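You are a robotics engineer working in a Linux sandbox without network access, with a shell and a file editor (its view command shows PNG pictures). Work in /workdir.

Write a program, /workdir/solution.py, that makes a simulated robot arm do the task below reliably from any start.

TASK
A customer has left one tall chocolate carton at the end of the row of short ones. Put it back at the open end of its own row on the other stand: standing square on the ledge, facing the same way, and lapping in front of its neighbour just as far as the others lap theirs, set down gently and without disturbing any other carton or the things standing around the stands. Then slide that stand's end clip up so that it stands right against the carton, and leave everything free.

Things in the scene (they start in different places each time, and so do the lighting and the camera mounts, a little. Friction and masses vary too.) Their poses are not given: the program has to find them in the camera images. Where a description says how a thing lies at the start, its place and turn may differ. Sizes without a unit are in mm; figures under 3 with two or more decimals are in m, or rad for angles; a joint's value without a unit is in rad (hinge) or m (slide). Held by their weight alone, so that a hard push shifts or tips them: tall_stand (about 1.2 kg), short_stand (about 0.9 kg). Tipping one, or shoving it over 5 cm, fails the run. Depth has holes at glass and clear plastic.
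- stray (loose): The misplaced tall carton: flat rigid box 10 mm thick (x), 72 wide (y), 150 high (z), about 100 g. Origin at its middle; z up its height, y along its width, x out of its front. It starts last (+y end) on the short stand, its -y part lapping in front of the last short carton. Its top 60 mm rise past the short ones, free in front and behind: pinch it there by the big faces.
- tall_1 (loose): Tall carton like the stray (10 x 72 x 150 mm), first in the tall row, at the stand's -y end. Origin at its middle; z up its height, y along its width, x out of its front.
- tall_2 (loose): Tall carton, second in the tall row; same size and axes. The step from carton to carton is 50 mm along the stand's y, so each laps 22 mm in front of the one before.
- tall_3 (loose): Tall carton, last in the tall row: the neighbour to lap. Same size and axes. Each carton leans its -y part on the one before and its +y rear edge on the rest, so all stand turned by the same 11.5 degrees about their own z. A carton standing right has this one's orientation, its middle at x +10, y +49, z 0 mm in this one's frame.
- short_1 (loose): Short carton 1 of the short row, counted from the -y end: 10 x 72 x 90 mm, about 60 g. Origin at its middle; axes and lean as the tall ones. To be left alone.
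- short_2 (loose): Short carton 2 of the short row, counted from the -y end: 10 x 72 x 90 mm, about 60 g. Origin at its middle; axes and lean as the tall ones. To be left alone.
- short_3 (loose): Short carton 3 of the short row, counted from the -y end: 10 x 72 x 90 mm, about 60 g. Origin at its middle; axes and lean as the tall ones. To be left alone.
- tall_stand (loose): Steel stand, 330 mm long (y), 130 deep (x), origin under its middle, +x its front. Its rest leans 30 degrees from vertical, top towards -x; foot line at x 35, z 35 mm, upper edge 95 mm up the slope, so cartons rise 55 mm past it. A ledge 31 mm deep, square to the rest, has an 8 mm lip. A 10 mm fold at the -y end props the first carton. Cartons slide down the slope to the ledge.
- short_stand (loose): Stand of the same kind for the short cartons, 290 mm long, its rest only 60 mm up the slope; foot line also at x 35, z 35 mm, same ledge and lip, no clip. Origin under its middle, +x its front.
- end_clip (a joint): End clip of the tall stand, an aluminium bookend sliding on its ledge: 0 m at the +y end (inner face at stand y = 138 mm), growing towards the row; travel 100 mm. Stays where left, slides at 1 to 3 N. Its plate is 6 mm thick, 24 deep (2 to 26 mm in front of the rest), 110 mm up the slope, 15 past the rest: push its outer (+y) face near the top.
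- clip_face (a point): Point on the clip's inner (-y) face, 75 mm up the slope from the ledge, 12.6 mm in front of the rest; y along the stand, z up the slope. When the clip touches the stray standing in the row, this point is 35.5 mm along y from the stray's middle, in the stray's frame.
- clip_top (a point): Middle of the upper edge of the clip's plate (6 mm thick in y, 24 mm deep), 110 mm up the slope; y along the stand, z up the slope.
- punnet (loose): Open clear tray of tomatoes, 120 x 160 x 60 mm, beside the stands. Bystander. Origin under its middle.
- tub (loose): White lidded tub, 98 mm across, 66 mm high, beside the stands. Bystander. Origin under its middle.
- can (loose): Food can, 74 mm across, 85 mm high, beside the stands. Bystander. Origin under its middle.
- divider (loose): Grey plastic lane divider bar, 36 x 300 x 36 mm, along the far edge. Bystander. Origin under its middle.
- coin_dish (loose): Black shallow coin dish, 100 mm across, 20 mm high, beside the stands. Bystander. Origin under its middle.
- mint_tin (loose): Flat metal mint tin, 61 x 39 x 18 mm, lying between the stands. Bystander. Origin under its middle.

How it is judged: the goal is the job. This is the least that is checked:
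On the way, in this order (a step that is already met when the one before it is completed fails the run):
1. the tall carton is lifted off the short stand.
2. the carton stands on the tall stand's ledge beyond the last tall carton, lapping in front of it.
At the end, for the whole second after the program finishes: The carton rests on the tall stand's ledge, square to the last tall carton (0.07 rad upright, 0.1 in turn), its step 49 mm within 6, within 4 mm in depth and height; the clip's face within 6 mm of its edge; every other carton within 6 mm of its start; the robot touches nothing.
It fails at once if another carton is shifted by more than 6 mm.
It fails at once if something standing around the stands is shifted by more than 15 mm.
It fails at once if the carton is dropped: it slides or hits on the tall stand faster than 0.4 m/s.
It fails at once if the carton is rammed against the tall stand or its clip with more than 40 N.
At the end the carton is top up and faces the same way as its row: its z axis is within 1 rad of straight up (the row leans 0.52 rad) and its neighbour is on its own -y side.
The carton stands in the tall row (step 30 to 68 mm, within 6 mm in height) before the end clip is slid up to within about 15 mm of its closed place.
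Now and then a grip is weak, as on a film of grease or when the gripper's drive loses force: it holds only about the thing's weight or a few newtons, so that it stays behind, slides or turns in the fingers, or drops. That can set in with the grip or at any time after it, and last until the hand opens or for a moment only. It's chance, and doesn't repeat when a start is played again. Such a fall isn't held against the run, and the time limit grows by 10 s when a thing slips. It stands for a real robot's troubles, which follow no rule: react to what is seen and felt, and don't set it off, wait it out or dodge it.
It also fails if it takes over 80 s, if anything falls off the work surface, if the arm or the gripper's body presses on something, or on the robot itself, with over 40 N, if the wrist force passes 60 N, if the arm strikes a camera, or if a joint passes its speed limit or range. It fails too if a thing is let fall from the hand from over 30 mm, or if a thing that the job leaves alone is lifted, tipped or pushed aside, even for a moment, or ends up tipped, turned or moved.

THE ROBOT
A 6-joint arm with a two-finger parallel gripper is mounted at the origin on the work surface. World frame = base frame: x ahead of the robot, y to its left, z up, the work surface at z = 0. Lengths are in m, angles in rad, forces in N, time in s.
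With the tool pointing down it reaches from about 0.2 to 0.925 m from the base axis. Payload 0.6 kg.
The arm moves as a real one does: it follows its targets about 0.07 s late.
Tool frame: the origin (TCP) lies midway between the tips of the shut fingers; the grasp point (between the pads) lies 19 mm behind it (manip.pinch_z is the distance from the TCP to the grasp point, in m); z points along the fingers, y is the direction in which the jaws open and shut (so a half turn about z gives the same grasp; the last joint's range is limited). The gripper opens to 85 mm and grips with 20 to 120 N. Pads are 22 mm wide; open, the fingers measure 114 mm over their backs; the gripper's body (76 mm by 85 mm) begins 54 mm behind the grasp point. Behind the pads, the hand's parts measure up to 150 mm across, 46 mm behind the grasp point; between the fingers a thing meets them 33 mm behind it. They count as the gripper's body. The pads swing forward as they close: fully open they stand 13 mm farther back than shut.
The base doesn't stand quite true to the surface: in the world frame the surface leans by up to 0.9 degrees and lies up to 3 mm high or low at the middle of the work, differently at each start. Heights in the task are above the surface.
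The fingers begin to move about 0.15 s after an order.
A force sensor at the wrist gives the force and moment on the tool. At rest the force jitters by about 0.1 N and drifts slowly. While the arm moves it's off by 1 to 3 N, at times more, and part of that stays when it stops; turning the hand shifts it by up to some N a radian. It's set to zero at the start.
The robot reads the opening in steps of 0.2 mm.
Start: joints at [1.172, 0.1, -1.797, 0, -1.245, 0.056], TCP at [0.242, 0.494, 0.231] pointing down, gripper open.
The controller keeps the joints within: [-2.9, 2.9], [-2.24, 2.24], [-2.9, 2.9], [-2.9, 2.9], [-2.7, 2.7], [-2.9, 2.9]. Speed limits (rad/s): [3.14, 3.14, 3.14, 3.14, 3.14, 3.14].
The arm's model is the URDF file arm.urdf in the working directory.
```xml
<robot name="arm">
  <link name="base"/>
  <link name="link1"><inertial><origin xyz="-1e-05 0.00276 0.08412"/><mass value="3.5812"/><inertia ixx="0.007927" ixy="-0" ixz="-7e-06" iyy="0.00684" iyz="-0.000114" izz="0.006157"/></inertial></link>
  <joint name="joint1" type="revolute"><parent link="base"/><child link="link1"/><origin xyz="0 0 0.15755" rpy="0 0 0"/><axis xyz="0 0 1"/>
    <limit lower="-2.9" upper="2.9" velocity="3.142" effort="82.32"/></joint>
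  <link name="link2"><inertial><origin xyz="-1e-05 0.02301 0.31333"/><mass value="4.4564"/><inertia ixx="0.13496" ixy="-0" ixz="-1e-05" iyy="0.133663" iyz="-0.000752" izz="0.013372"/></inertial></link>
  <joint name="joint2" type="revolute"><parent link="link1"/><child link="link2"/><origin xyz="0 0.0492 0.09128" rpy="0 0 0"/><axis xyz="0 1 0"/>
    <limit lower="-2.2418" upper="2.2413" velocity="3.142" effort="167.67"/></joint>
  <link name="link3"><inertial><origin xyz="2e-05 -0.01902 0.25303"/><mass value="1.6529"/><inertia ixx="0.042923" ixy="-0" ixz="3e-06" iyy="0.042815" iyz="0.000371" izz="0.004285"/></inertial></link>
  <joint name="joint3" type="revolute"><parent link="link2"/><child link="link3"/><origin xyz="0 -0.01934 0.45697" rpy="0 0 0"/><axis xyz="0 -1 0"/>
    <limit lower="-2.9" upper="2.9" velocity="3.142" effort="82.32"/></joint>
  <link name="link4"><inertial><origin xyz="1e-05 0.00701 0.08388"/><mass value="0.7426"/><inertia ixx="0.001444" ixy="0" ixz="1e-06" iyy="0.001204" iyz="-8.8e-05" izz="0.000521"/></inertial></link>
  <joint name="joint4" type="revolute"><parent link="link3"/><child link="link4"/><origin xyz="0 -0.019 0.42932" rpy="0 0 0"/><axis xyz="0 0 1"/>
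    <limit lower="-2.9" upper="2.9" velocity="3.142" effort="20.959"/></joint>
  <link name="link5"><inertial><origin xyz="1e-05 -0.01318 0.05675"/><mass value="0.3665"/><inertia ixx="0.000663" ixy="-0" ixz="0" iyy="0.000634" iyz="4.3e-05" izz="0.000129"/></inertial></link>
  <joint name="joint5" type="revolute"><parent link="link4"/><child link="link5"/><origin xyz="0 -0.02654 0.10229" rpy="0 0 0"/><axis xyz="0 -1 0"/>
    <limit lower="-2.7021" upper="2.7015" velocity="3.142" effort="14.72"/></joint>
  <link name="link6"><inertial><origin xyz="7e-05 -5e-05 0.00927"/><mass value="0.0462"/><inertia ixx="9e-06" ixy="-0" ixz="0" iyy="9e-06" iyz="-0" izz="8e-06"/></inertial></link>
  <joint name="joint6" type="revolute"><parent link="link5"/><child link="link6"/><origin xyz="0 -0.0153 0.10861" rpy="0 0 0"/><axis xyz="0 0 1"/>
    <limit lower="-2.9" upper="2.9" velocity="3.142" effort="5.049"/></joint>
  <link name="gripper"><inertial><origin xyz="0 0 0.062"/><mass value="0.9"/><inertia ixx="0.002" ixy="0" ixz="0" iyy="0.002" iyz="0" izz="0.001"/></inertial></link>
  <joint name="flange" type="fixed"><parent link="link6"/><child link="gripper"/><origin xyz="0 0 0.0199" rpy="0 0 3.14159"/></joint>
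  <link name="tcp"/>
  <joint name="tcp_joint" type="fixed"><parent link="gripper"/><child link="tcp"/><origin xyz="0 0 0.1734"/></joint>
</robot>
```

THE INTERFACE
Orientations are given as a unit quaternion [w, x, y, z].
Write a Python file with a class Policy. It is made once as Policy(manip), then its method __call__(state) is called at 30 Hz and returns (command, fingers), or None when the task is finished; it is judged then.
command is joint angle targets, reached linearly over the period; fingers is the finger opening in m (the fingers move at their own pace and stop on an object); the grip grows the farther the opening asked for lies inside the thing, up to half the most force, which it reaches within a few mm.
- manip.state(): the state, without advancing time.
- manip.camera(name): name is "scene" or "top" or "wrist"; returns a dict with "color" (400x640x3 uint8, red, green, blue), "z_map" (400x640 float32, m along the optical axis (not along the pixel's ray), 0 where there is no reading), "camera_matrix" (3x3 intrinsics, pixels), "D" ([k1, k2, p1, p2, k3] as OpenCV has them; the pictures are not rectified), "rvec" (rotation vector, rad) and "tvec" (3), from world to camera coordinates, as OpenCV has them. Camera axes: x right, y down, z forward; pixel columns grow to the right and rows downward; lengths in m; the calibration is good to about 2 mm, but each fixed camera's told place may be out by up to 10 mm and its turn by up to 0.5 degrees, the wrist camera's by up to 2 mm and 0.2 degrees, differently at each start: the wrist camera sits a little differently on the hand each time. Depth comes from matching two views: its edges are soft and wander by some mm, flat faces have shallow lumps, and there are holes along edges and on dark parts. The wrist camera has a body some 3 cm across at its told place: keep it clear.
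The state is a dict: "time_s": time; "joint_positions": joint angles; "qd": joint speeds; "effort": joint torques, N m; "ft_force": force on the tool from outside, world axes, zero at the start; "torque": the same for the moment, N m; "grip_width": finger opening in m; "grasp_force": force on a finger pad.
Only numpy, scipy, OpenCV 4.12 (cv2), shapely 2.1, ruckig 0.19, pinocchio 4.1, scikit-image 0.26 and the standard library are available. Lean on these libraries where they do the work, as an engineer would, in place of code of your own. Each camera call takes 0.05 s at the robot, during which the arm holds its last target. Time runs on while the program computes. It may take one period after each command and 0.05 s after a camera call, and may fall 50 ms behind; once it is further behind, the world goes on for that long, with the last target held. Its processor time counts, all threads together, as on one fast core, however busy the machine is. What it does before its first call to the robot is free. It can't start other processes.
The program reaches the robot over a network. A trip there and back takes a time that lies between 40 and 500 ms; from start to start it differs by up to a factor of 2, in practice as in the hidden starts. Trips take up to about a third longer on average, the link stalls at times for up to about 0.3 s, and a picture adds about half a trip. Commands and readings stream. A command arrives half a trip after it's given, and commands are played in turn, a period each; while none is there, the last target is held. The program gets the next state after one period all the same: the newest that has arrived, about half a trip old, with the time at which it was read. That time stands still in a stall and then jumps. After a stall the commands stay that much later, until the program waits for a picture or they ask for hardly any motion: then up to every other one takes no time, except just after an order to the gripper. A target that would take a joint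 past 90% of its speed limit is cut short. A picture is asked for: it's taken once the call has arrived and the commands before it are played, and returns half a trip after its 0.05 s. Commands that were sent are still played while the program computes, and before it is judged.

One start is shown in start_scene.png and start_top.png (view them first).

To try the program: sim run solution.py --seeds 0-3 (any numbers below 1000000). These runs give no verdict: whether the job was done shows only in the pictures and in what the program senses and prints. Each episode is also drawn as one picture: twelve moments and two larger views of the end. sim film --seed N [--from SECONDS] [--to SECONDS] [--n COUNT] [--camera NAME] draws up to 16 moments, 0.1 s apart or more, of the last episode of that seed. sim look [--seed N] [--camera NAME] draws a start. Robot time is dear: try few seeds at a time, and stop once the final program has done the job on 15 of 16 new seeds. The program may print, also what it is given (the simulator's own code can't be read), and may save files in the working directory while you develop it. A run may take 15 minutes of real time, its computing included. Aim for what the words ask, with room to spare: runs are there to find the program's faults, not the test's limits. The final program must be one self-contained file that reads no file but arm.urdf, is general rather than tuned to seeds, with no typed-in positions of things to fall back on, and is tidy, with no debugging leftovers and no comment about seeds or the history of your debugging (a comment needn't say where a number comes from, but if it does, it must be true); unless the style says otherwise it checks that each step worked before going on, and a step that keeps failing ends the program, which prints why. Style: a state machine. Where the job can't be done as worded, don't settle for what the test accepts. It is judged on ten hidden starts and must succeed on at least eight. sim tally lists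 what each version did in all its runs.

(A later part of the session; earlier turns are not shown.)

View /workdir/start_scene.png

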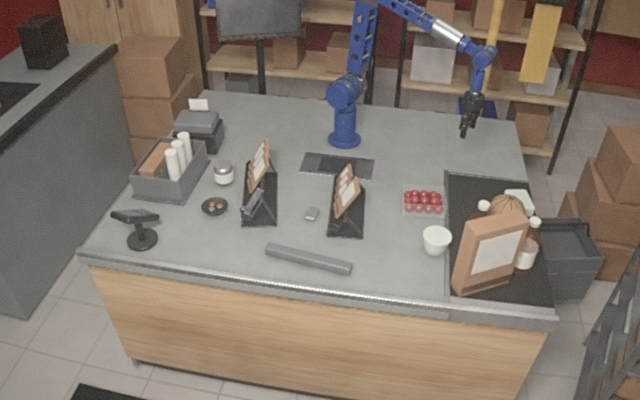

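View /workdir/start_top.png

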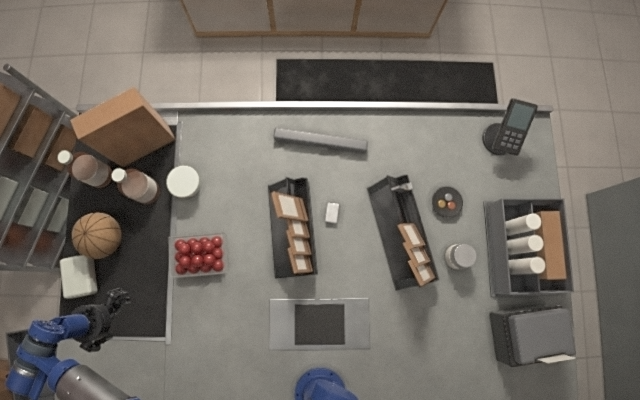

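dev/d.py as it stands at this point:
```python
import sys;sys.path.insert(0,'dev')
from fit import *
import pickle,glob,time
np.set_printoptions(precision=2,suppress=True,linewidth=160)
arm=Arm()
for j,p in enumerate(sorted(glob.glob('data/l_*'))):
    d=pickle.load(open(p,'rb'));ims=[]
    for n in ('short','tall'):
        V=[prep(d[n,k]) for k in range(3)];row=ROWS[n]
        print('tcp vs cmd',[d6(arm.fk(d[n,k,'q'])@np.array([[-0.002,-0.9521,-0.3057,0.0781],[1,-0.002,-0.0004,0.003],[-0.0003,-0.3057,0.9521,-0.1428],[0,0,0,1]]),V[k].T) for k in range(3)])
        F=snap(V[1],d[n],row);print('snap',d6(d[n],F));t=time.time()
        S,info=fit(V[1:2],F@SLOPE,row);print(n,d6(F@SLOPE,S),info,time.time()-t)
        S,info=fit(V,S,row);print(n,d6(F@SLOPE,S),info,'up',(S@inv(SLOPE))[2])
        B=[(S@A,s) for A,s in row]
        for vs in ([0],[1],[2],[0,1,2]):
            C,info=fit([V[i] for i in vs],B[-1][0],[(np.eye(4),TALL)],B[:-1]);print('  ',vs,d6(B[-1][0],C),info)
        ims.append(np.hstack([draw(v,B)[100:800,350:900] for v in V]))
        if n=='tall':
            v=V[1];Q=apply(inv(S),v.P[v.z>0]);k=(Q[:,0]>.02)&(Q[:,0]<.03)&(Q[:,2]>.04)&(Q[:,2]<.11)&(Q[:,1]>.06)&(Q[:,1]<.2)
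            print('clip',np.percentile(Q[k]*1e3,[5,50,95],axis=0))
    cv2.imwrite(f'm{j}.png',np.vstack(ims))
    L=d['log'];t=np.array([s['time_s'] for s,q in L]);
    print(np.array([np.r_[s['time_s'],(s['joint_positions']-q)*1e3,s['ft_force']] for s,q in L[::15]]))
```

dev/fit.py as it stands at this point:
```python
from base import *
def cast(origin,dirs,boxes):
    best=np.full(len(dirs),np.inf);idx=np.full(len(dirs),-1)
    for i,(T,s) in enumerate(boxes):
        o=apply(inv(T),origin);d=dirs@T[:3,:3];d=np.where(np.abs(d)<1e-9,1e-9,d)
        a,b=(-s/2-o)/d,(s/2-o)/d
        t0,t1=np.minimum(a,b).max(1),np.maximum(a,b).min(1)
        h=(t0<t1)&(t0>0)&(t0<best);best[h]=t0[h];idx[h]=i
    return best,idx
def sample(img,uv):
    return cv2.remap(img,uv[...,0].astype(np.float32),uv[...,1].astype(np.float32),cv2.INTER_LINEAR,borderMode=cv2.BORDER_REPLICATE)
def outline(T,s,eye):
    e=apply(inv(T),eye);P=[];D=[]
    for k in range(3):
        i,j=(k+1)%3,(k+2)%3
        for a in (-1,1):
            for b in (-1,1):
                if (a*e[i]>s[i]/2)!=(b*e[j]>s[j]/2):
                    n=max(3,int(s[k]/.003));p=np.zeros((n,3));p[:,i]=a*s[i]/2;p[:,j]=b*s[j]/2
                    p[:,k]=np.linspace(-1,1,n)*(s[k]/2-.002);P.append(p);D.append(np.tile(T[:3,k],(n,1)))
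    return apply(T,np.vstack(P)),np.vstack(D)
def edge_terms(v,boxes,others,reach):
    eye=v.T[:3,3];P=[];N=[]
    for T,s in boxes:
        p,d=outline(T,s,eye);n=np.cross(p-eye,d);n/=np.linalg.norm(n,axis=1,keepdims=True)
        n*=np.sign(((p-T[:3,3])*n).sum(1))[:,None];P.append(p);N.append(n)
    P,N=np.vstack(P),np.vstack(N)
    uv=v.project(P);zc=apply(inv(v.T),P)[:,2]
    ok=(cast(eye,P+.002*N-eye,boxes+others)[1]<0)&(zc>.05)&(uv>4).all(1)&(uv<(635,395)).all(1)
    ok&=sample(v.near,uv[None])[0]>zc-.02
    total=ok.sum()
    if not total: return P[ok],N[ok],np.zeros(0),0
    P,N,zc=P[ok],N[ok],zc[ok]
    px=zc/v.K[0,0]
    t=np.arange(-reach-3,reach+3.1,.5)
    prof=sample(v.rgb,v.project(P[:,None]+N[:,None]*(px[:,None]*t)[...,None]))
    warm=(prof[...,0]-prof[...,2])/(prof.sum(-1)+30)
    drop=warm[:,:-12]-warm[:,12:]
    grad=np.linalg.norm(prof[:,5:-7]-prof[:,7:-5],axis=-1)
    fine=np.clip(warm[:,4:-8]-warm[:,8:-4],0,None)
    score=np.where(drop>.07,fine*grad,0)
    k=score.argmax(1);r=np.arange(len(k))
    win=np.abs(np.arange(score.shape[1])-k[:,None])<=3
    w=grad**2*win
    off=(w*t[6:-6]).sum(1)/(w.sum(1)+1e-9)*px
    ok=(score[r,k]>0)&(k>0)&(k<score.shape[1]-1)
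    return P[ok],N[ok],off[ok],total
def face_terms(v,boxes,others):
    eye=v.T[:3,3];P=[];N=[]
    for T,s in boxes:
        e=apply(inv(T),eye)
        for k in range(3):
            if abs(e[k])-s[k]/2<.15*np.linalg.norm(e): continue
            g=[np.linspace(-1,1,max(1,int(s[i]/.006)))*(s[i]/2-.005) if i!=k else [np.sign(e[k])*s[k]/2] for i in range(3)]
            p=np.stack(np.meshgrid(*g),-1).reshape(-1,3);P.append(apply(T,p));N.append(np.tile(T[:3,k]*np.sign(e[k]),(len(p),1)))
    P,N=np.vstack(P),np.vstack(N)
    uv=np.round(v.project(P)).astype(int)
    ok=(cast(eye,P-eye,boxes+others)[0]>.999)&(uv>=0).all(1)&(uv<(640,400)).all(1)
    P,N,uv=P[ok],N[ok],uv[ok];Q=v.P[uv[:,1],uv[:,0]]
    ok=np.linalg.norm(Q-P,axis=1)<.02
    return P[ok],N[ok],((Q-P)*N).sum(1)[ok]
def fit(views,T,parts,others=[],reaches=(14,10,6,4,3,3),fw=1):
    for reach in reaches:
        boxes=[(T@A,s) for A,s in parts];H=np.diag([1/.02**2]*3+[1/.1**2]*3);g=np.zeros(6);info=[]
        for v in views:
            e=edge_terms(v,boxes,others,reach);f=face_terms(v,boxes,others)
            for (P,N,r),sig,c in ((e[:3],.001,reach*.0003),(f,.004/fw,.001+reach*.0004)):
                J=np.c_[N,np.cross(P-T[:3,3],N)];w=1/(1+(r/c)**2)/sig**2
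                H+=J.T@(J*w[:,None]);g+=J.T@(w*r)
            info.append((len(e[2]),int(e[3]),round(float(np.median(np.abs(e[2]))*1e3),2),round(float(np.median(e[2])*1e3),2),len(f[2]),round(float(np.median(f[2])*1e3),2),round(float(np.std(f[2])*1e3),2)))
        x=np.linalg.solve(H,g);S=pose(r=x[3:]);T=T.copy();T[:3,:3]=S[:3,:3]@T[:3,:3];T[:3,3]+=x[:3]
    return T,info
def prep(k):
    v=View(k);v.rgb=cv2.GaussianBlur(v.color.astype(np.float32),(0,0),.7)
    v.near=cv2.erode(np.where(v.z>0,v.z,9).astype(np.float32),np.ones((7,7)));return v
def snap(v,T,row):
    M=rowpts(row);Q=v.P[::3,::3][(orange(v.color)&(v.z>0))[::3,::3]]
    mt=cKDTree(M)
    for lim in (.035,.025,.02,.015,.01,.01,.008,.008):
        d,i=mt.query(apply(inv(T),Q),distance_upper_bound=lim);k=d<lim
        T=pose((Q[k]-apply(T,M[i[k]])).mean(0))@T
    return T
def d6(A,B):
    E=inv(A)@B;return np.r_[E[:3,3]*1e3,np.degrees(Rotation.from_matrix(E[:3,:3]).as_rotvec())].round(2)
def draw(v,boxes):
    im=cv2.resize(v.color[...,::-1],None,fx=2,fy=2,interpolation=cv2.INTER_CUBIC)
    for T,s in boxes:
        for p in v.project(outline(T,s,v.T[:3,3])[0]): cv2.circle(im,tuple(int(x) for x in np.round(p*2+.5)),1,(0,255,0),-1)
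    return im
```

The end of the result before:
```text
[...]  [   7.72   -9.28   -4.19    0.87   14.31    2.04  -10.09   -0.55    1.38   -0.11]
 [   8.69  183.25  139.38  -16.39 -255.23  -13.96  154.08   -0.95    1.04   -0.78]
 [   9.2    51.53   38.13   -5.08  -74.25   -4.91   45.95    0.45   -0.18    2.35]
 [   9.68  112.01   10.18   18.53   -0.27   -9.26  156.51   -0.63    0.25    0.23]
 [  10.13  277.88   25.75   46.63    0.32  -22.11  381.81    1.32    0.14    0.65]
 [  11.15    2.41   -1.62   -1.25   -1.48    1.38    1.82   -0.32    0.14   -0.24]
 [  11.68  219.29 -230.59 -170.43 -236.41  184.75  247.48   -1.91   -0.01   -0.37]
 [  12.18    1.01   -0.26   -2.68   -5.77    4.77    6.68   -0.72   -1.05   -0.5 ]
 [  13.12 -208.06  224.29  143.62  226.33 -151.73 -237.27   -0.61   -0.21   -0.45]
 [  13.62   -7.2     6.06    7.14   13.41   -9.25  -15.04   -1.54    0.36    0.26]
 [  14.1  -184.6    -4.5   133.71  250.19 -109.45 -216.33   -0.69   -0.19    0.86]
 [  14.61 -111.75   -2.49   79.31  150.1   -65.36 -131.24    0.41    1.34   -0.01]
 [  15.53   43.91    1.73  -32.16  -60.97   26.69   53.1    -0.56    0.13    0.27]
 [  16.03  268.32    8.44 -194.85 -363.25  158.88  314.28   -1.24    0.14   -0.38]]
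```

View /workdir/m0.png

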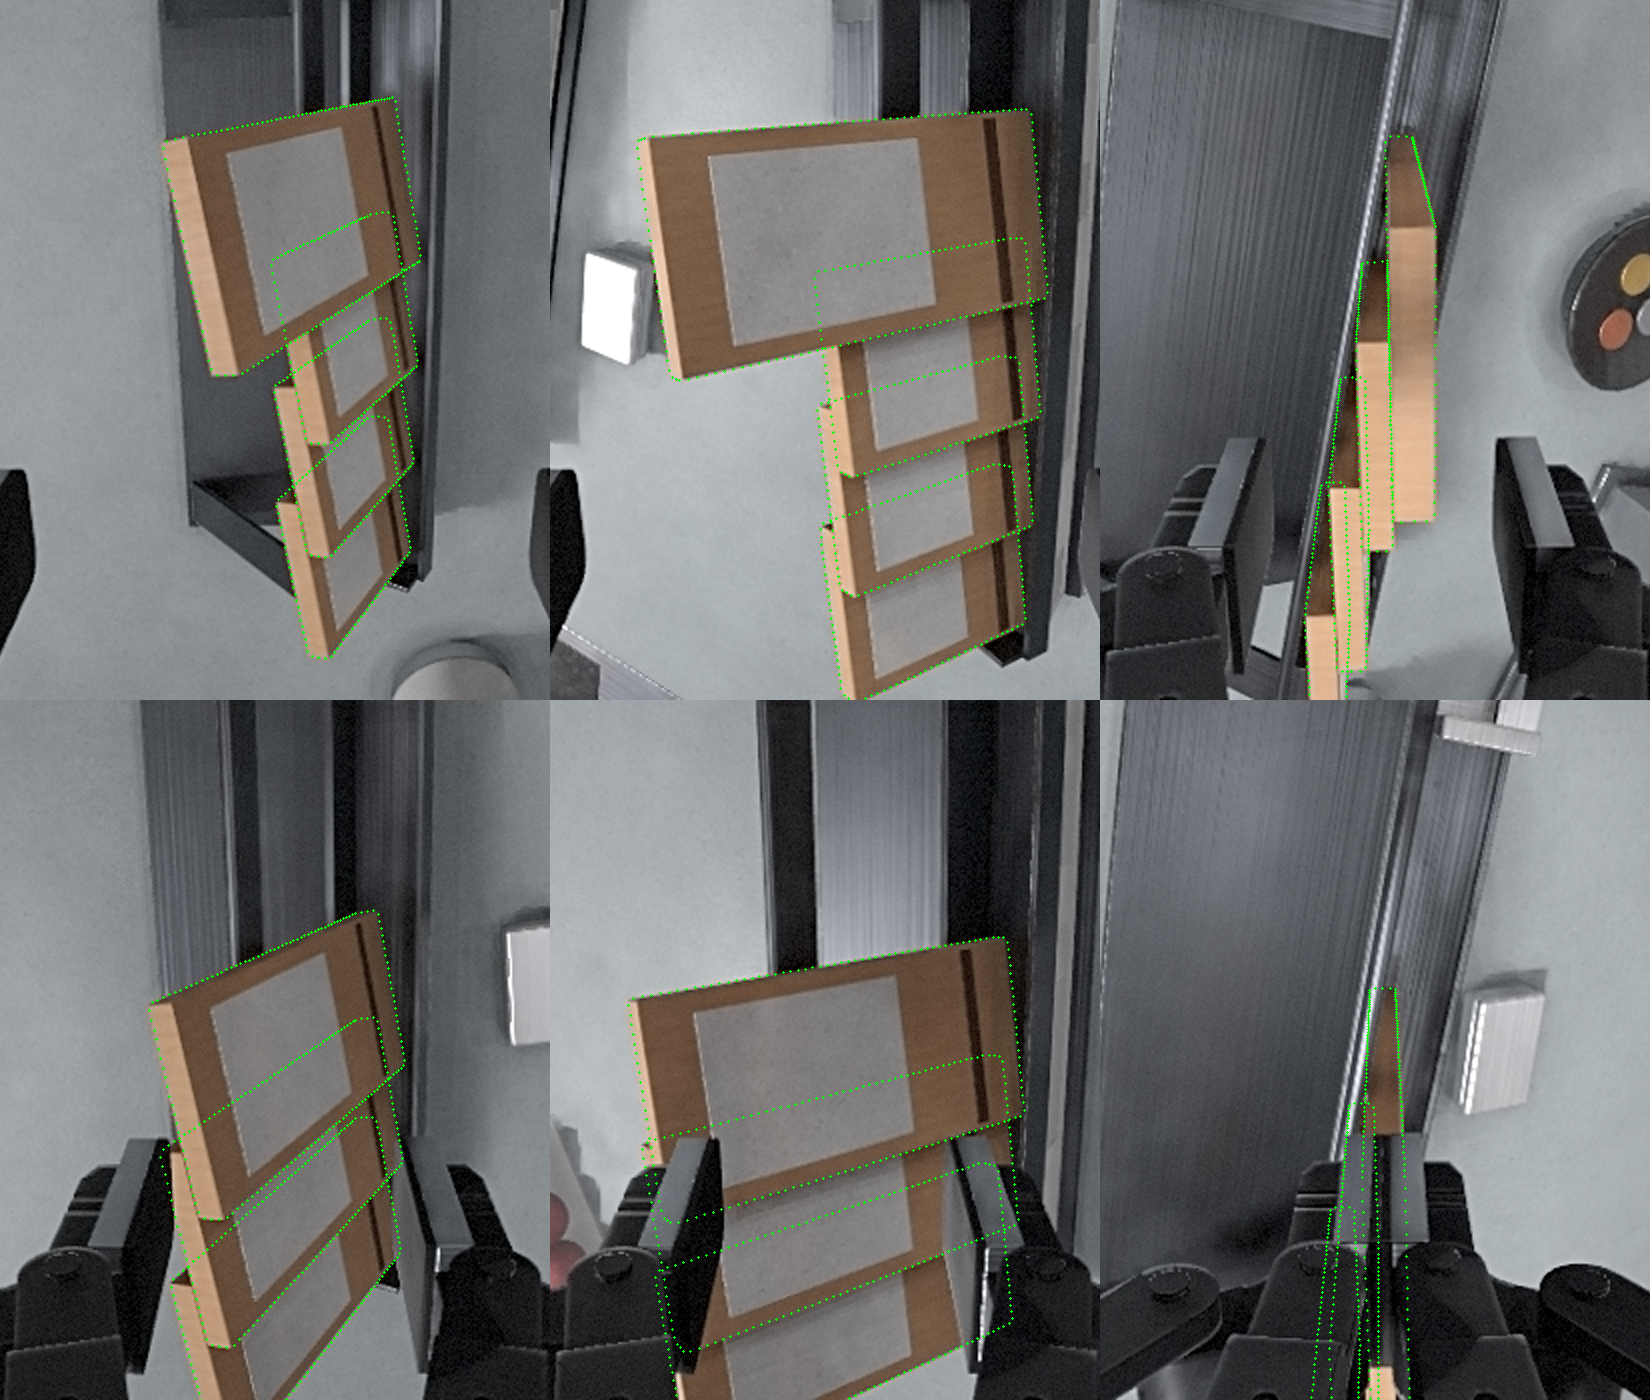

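```bash
cd /workdir; cat > dev/e.py <<'E'
import sys;sys.path.insert(0,'dev')
from fit import *
import pickle,glob,time
np.set_printoptions(precision=2,suppress=True,linewidth=160)
d=pickle.load(open(sorted(glob.glob('data/l_*'))[0],'rb'));ims=[]
for n in ('short','tall'):
    V=[prep(d[n,k]) for k in range(3)];row=ROWS[n]
    F=snap(V[1],d[n],row);S,info=fit(V,F@SLOPE,row);B=[(S@A,s) for A,s in row]
    v=V[1];C,info=fit([v],B[-1][0],[(np.eye(4),TALL)],B[:-1])
    for T in (B[-1][0],C):
        P,N,o,_=edge_terms(v,[(T,TALL)],B[:-1],6);L=apply(inv(T),P)
        for nm,k in (('top',L[:,2]>.0749),('bot',L[:,2]<-.0749),('+y',L[:,1]>.0359),('-y',L[:,1]<-.0359)): print(n,nm,(o[k]*1e3).round(1))
    im=cv2.resize(v.color[...,::-1],None,fx=5,fy=5,interpolation=cv2.INTER_CUBIC)
    for p in v.project(outline(C,TALL,v.T[:3,3])[0]): cv2.circle(im,tuple(int(x) for x in np.round(p*5+2)),1,(0,255,0),-1)
    ims.append(im[450:1450,1000:2250][:800] if n=='short' else im[750:1450,1000:2250])
cv2.imwrite('m.png',np.vstack(ims))
E
python3 dev/e.py
```

View /workdir/m.png

```text
short top [-0.4 -1.9 -0.5 -0.3 -0. ]
short bot [-0.7 -0.3 -0.4 -0.6 -0.4 -0.3 -0.5 -0.4 -0.3 -0.2 -0.2 -0.2 -0.2 -0.2 -0.5 -0.4 -0.4  0.3  1.  -0.3  1.1 -0.2 -0.4]
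short +y [-0.5 -0.3 -0.  -0.5 -0.3 -0.2 -0.   0.  -0.  -2.5 -2.4  0.2  0.  -0.5 -0.3 -0.  -0.  -0.4 -0.3 -0.1 -0.   0.2 -0.   3.3  0.2 -0.2 -0.1 -0.2 -0.3 -0.2 -0.1
 -0.1 -0.2 -0.1 -0.2 -0.2 -0.1 -0.1 -0.1 -0.2 -0.  -0.1 -0.1 -0.  -0.1 -0.1 -0.1 -0.1 -0.1 -0.1 -0.1 -0.1 -0. ]
short -y [-0.4 -1.9  0.1  0.2  0.7 -0.3 -0.2 -0.3 -0.3 -0.3 -0.3 -0.3 -0.3 -0.3 -0.4 -0.4 -0.4 -0.4 -0.4 -0.4 -0.4]
short top [ 0.6  0.5 -0.1  0.3  0.2 -0.2 -0.4 -0.4 -0.4 -0.4 -0.4 -0.4 -0.4 -0.4 -0.4 -0.3 -0.3 -0.4 -0.3 -0.4 -0.3 -0.3 -0.3 -0.3 -0.3 -0.3 -0.4 -0.3 -0.3]
short bot [ 1.5 -0.7 -0.9 -1.  -0.8 -0.6 -0.8 -0.7 -0.6  1.7 -0.6 -0.5 -0.6 -0.6 -0.8 -0.8 -0.6 -0.1  0.6 -0.6 -0.4 -0.5 -0.6]
short +y [ 0.3  0.2 -0.2 -0.2  0.   0.1  0.3  0.3  0.3 -2.2 -2.2  0.5  0.4 -0.  -0.  -0.   0.3 -0.  -0.1  0.   0.1  0.1  0.2  0.2  3.6  0.5 -0.1 -0.  -0.2 -0.2 -0.2
 -0.1 -0.1 -0.2 -0.2 -0.2 -0.2 -0.2 -0.1 -0.2 -0.2 -0.1 -0.2 -0.3 -0.2 -0.2 -0.3 -0.3 -0.2 -0.3 -0.3 -0.3 -0.4]
short -y [ 0.6  0.5 -0.1  0.2  0.6  2.1 -0.2 -0.2 -0.2 -0.2 -0.2 -0.3 -0.3 -0.3 -0.4 -0.4 -0.4 -0.5 -0.4 -0.5 -0.5]
tall top [-2.8 -2.8 -2.8 -2.8 -2.8 -2.8 -2.8 -2.8 -2.8 -2.7 -2.7 -2.8 -2.7 -2.7 -2.7]
tall bot [ 0.1  0.1 -0.2  1.   0.7  1.3  1.5  0.4  0.9  1.9  1.2  2.4  3.3  2.9  3.1  4.2  3.9  1.3  1.9  2.4  1.3  1.9  2.5]
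tall +y [ 0.1  0.1 -0.2  0.1  0.1  0.4  0.  -3.   0.1  0.3 -0.3 -0.5 -0.2 -0.3 -0.3 -0.4 -0.5 -0.4 -0.3 -0.3 -0.3 -0.2 -0.3 -0.2 -0.3 -0.2 -0.3 -0.3 -0.2 -0.3  0.1
  0.9  1.6  1.5  0.   1.1 -0.1 -0.2 -0.3 -0.2 -0.2 -0.4 -0.3 -0.2 -0.4 -0.3 -0.2 -0.3 -0.4 -0.3 -0.1 -0.2  0.1]
tall -y [0.7 0.3 2.2]
tall top [-0.1 -0.2 -0.1 -0.1 -0.1 -0.1 -0.1 -0.1 -0.   0.  -0.  -0.   0.   0.  -0. ]
tall bot [ 0.1 -0.  -0.7 -0.9 -0.9 -0.4 -0.3 -1.8 -0.6 -0.3 -0.3  1.4  2.8  2.2  3.4  4.   3.9  3.9  4.1 -0.1  0.5]
tall +y [ 0.1 -0.  -0.7  0.4  0.4  0.4  0.7 -2.9 -2.8  0.4  0.5 -0.1 -0.2  0.1 -0.1 -0.1 -0.2 -0.2 -0.1 -0.1 -0.  -0.1  0.  -0.1  0.1 -0.1 -0.1 -0.1 -0.1 -0.  -0.1
  0.4  0.9  1.3  1.4  0.3  0.8  0.1 -0.1 -0.1  0.  -0.  -0.1 -0.1  0.  -0.2 -0.1  0.  -0.1 -0.2 -0.1  0.1 -0. ]
tall -y [-0.4  1.5  0.3  1.9]
```

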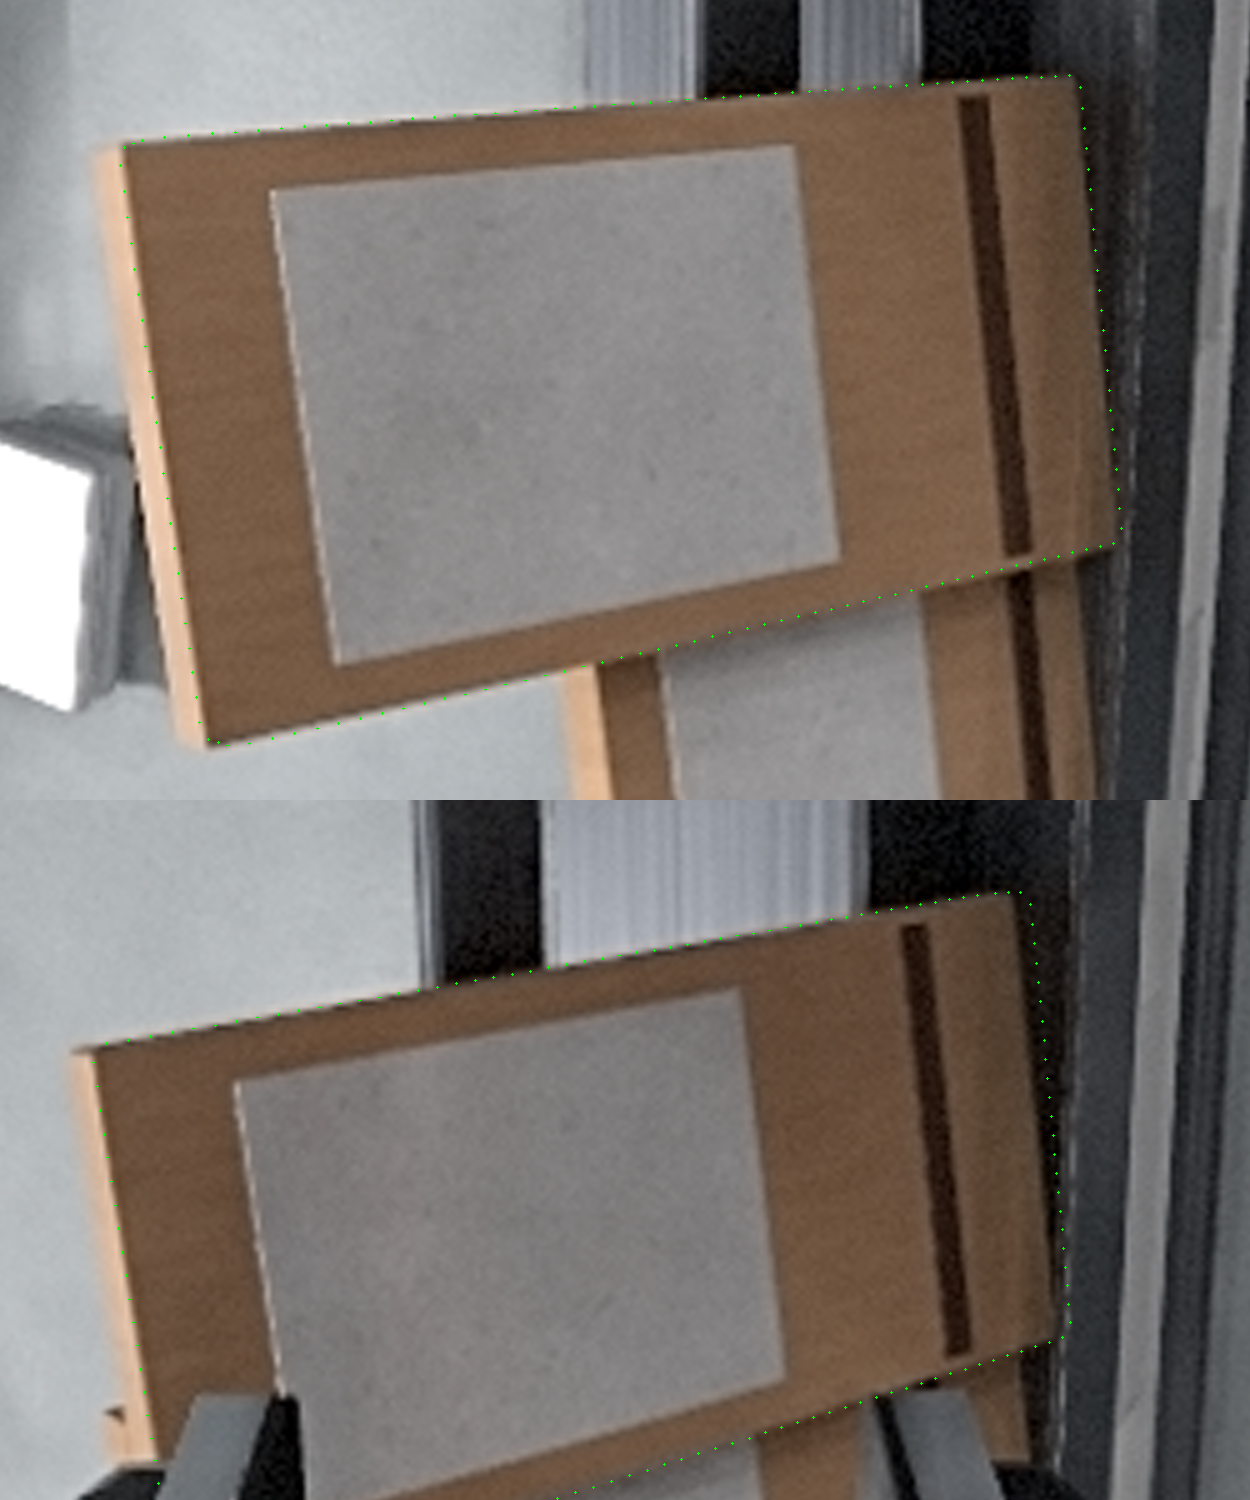

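```bash
cd /workdir; python3 - <<'E'
s=open('dev/fit.py').read()
a=s.index("    warm=(prof");b=s.index("    k=score.argmax")
s=s[:a]+'''    chroma=prof[...,0]-prof[...,2];warm=chroma/(prof.sum(-1)+30)
    leaves=(warm[:,:-12]>.07)&(warm[:,12:]<.45*warm[:,:-12])
    score=np.where(leaves,chroma[:,3:-9]-chroma[:,9:-3],0)
    grad=np.linalg.norm(prof[:,5:-7]-prof[:,7:-5],axis=-1)+np.abs(chroma[:,5:-7]-chroma[:,7:-5])
'''+s[b:]
open('dev/fit.py','w').write(s)
E
python3 dev/d.py | grep -v '^ \[\|^\[\['
```

```text
tcp vs cmd [array([-0.45, -0.28,  0.08, -0.  , -0.01, -0.04]), array([-0.7 ,  0.04, -0.87,  0.05,  0.09, -0.02]), array([ 0.09, -0.33,  0.47, -0.03, -0.03,  0.  ])]
snap [ 8.02  6.76 -3.52  0.    0.    0.  ]
short [-2.98  4.91  6.54  0.14  1.09  1.04] [(239, 243, 0.14, -0.1, 625, 0.1, 0.85)] 0.026226043701171875
short [-2.26  5.3   6.9   0.28  0.89  0.7 ] [(250, 252, 0.2, -0.01, 601, 0.06, 0.69), (240, 244, 0.26, -0.19, 623, -0.1, 1.11), (140, 140, 0.2, 0.1, 104, 0.81, 0.97)] up [-0.02 -0.    1.    0.  ]
   [0] [-0.09  0.04  0.51  0.   -0.    0.16] [(119, 119, 0.08, -0.02, 286, 0.07, 0.6)]
   [1] [-0.57 -0.04 -0.36 -0.15  0.14  0.4 ] [(121, 121, 0.1, -0.06, 284, 0.09, 0.7)]
   [2] [ 0.27  1.14  1.6  -0.05 -0.3   0.2 ] [(115, 115, 0.14, 0.13, 35, -0.72, 0.42)]
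   [0, 1, 2] [-0.1   0.04  0.11 -0.03  0.02 -0.47] [(81, 81, 0.14, 0.02, 286, 0.04, 0.65), (120, 121, 0.21, -0.21, 281, -0.42, 0.78), (73, 73, 0.18, 0.15, 36, 0.47, 0.52)]
tcp vs cmd [array([-0.09, -0.01,  0.47, -0.04, -0.01, -0.01]), array([ 0.16, -0.14, -0.51,  0.05,  0.03,  0.01]), array([ 0.45, -0.09, -0.11,  0.01, -0.03,  0.03])]
snap [ 2.78  1.33 -3.02  0.    0.   -0.  ]
tall [-1.77  0.94  8.6   0.22  1.04  1.2 ] [(105, 116, 0.13, -0.06, 503, 0.04, 1.4)] 0.017572641372680664
tall [-1.75  1.02  8.76  0.22  0.96  1.08] [(157, 159, 0.16, -0.06, 587, 0.45, 0.77), (105, 116, 0.16, -0.1, 503, 0.23, 1.39), (47, 47, 0.15, -0.07, 16, 0.84, 0.99)] up [-0.02 -0.01  1.    0.  ]
   [0] [0.36 0.07 0.77 0.07 0.1  0.07] [(97, 97, 0.11, -0.03, 286, 0.12, 0.57)]
   [1] [-0.03 -0.12 -0.23 -0.   -0.04  0.14] [(85, 94, 0.1, -0.01, 270, 0.06, 0.71)]
   [2] [-0.24  0.93  1.88  0.54 -0.1  -0.09] [(47, 48, 0.15, 0.05, 17, -0.19, 0.94)]
   [0, 1, 2] [ 0.03 -0.07 -0.02  0.03  0.01  0.27] [(97, 97, 0.17, -0.06, 284, 0.42, 0.56), (84, 94, 0.13, -0.08, 269, -0.05, 0.68), (47, 47, 0.14, 0.08, 18, 0.97, 2.98)]
clip [[ 21.02 133.07  44.26]
tcp vs cmd [array([-0.39, -0.06,  0.29, -0.03,  0.01, -0.04]), array([-0.62, -0.04, -0.28,  0.03,  0.05, -0.06]), array([ 0.73, -0.09, -0.17,  0.02, -0.05,  0.06])]
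snap [16.1   6.72 -1.06  0.    0.    0.  ]
short [-2.75  5.6   4.41 -0.69  0.51  1.05] [(239, 239, 0.22, -0.17, 626, 0.2, 0.78)] 0.02350473403930664
short [-2.83  5.83  4.02 -0.58  0.15  0.79] [(253, 253, 0.22, -0.1, 600, 0.43, 0.63), (239, 240, 0.27, -0.15, 630, 0.82, 1.04), (135, 138, 0.32, 0.05, 80, 0.74, 0.91)] up [-0.   -0.02  1.    0.  ]
   [0] [ 0.54  0.17  0.94 -0.1   0.21  0.17] [(119, 119, 0.1, -0.04, 284, 0.1, 0.53)]
   [1] [ 0.46 -0.19  0.4  -0.21  0.23  0.46] [(121, 121, 0.14, -0.09, 285, 0.17, 0.68)]
   [2] [-0.12  0.45  0.56  0.15 -0.09  0.07] [(74, 77, 0.07, -0.02, 11, 0.29, 0.5)]
   [0, 1, 2] [ 0.16 -0.02  0.24 -0.11  0.02  0.35] [(119, 119, 0.18, -0.02, 286, 0.47, 0.52), (121, 121, 0.18, -0.17, 286, 0.46, 0.71), (61, 61, 0.18, -0.16, 11, 0.67, 0.25)]
tcp vs cmd [array([-0.26, -0.37,  0.26, -0.02, -0.02, -0.04]), array([-0.52,  0.15, -0.49,  0.03,  0.07, -0.02]), array([ 0.43, -0.32,  0.05, -0.01, -0.02,  0.04])]
snap [15.28  2.71 -0.58  0.    0.    0.  ]
tall [-2.35  0.24  5.43  0.07  0.78  2.67] [(117, 117, 0.13, -0.06, 479, 0.1, 1.14)] 0.01880025863647461
tall [-2.56  0.22  5.25  0.09  0.62  2.34] [(154, 154, 0.17, -0.09, 505, 0.14, 0.72), (116, 116, 0.14, -0.07, 483, 0.73, 0.93), (40, 40, 0.33, -0.31, 19, 1.01, 0.91)] up [-0.01 -0.02  1.    0.  ]
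   [0] [ 0.17 -0.04  0.57 -0.08  0.15 -0.18] [(91, 91, 0.13, -0.02, 284, 0.16, 0.58)]
   [1] [ 0.46  0.02  0.22 -0.08  0.29  0.37] [(92, 92, 0.09, -0.06, 275, 0.09, 0.96)]
   [2] [ 0.1   1.31 -0.    0.75 -0.35  0.67] [(48, 48, 0.22, 0.07, 16, -0.28, 0.57)]
   [0, 1, 2] [ 0.06 -0.04  0.1  -0.06  0.09  0.42] [(91, 91, 0.16, -0.13, 283, 0.22, 0.57), (92, 92, 0.12, -0.04, 274, 0.44, 0.88), (47, 47, 0.26, -0.06, 16, 0.82, 0.67)]
clip [[ 21.07 143.38  44.19]
```

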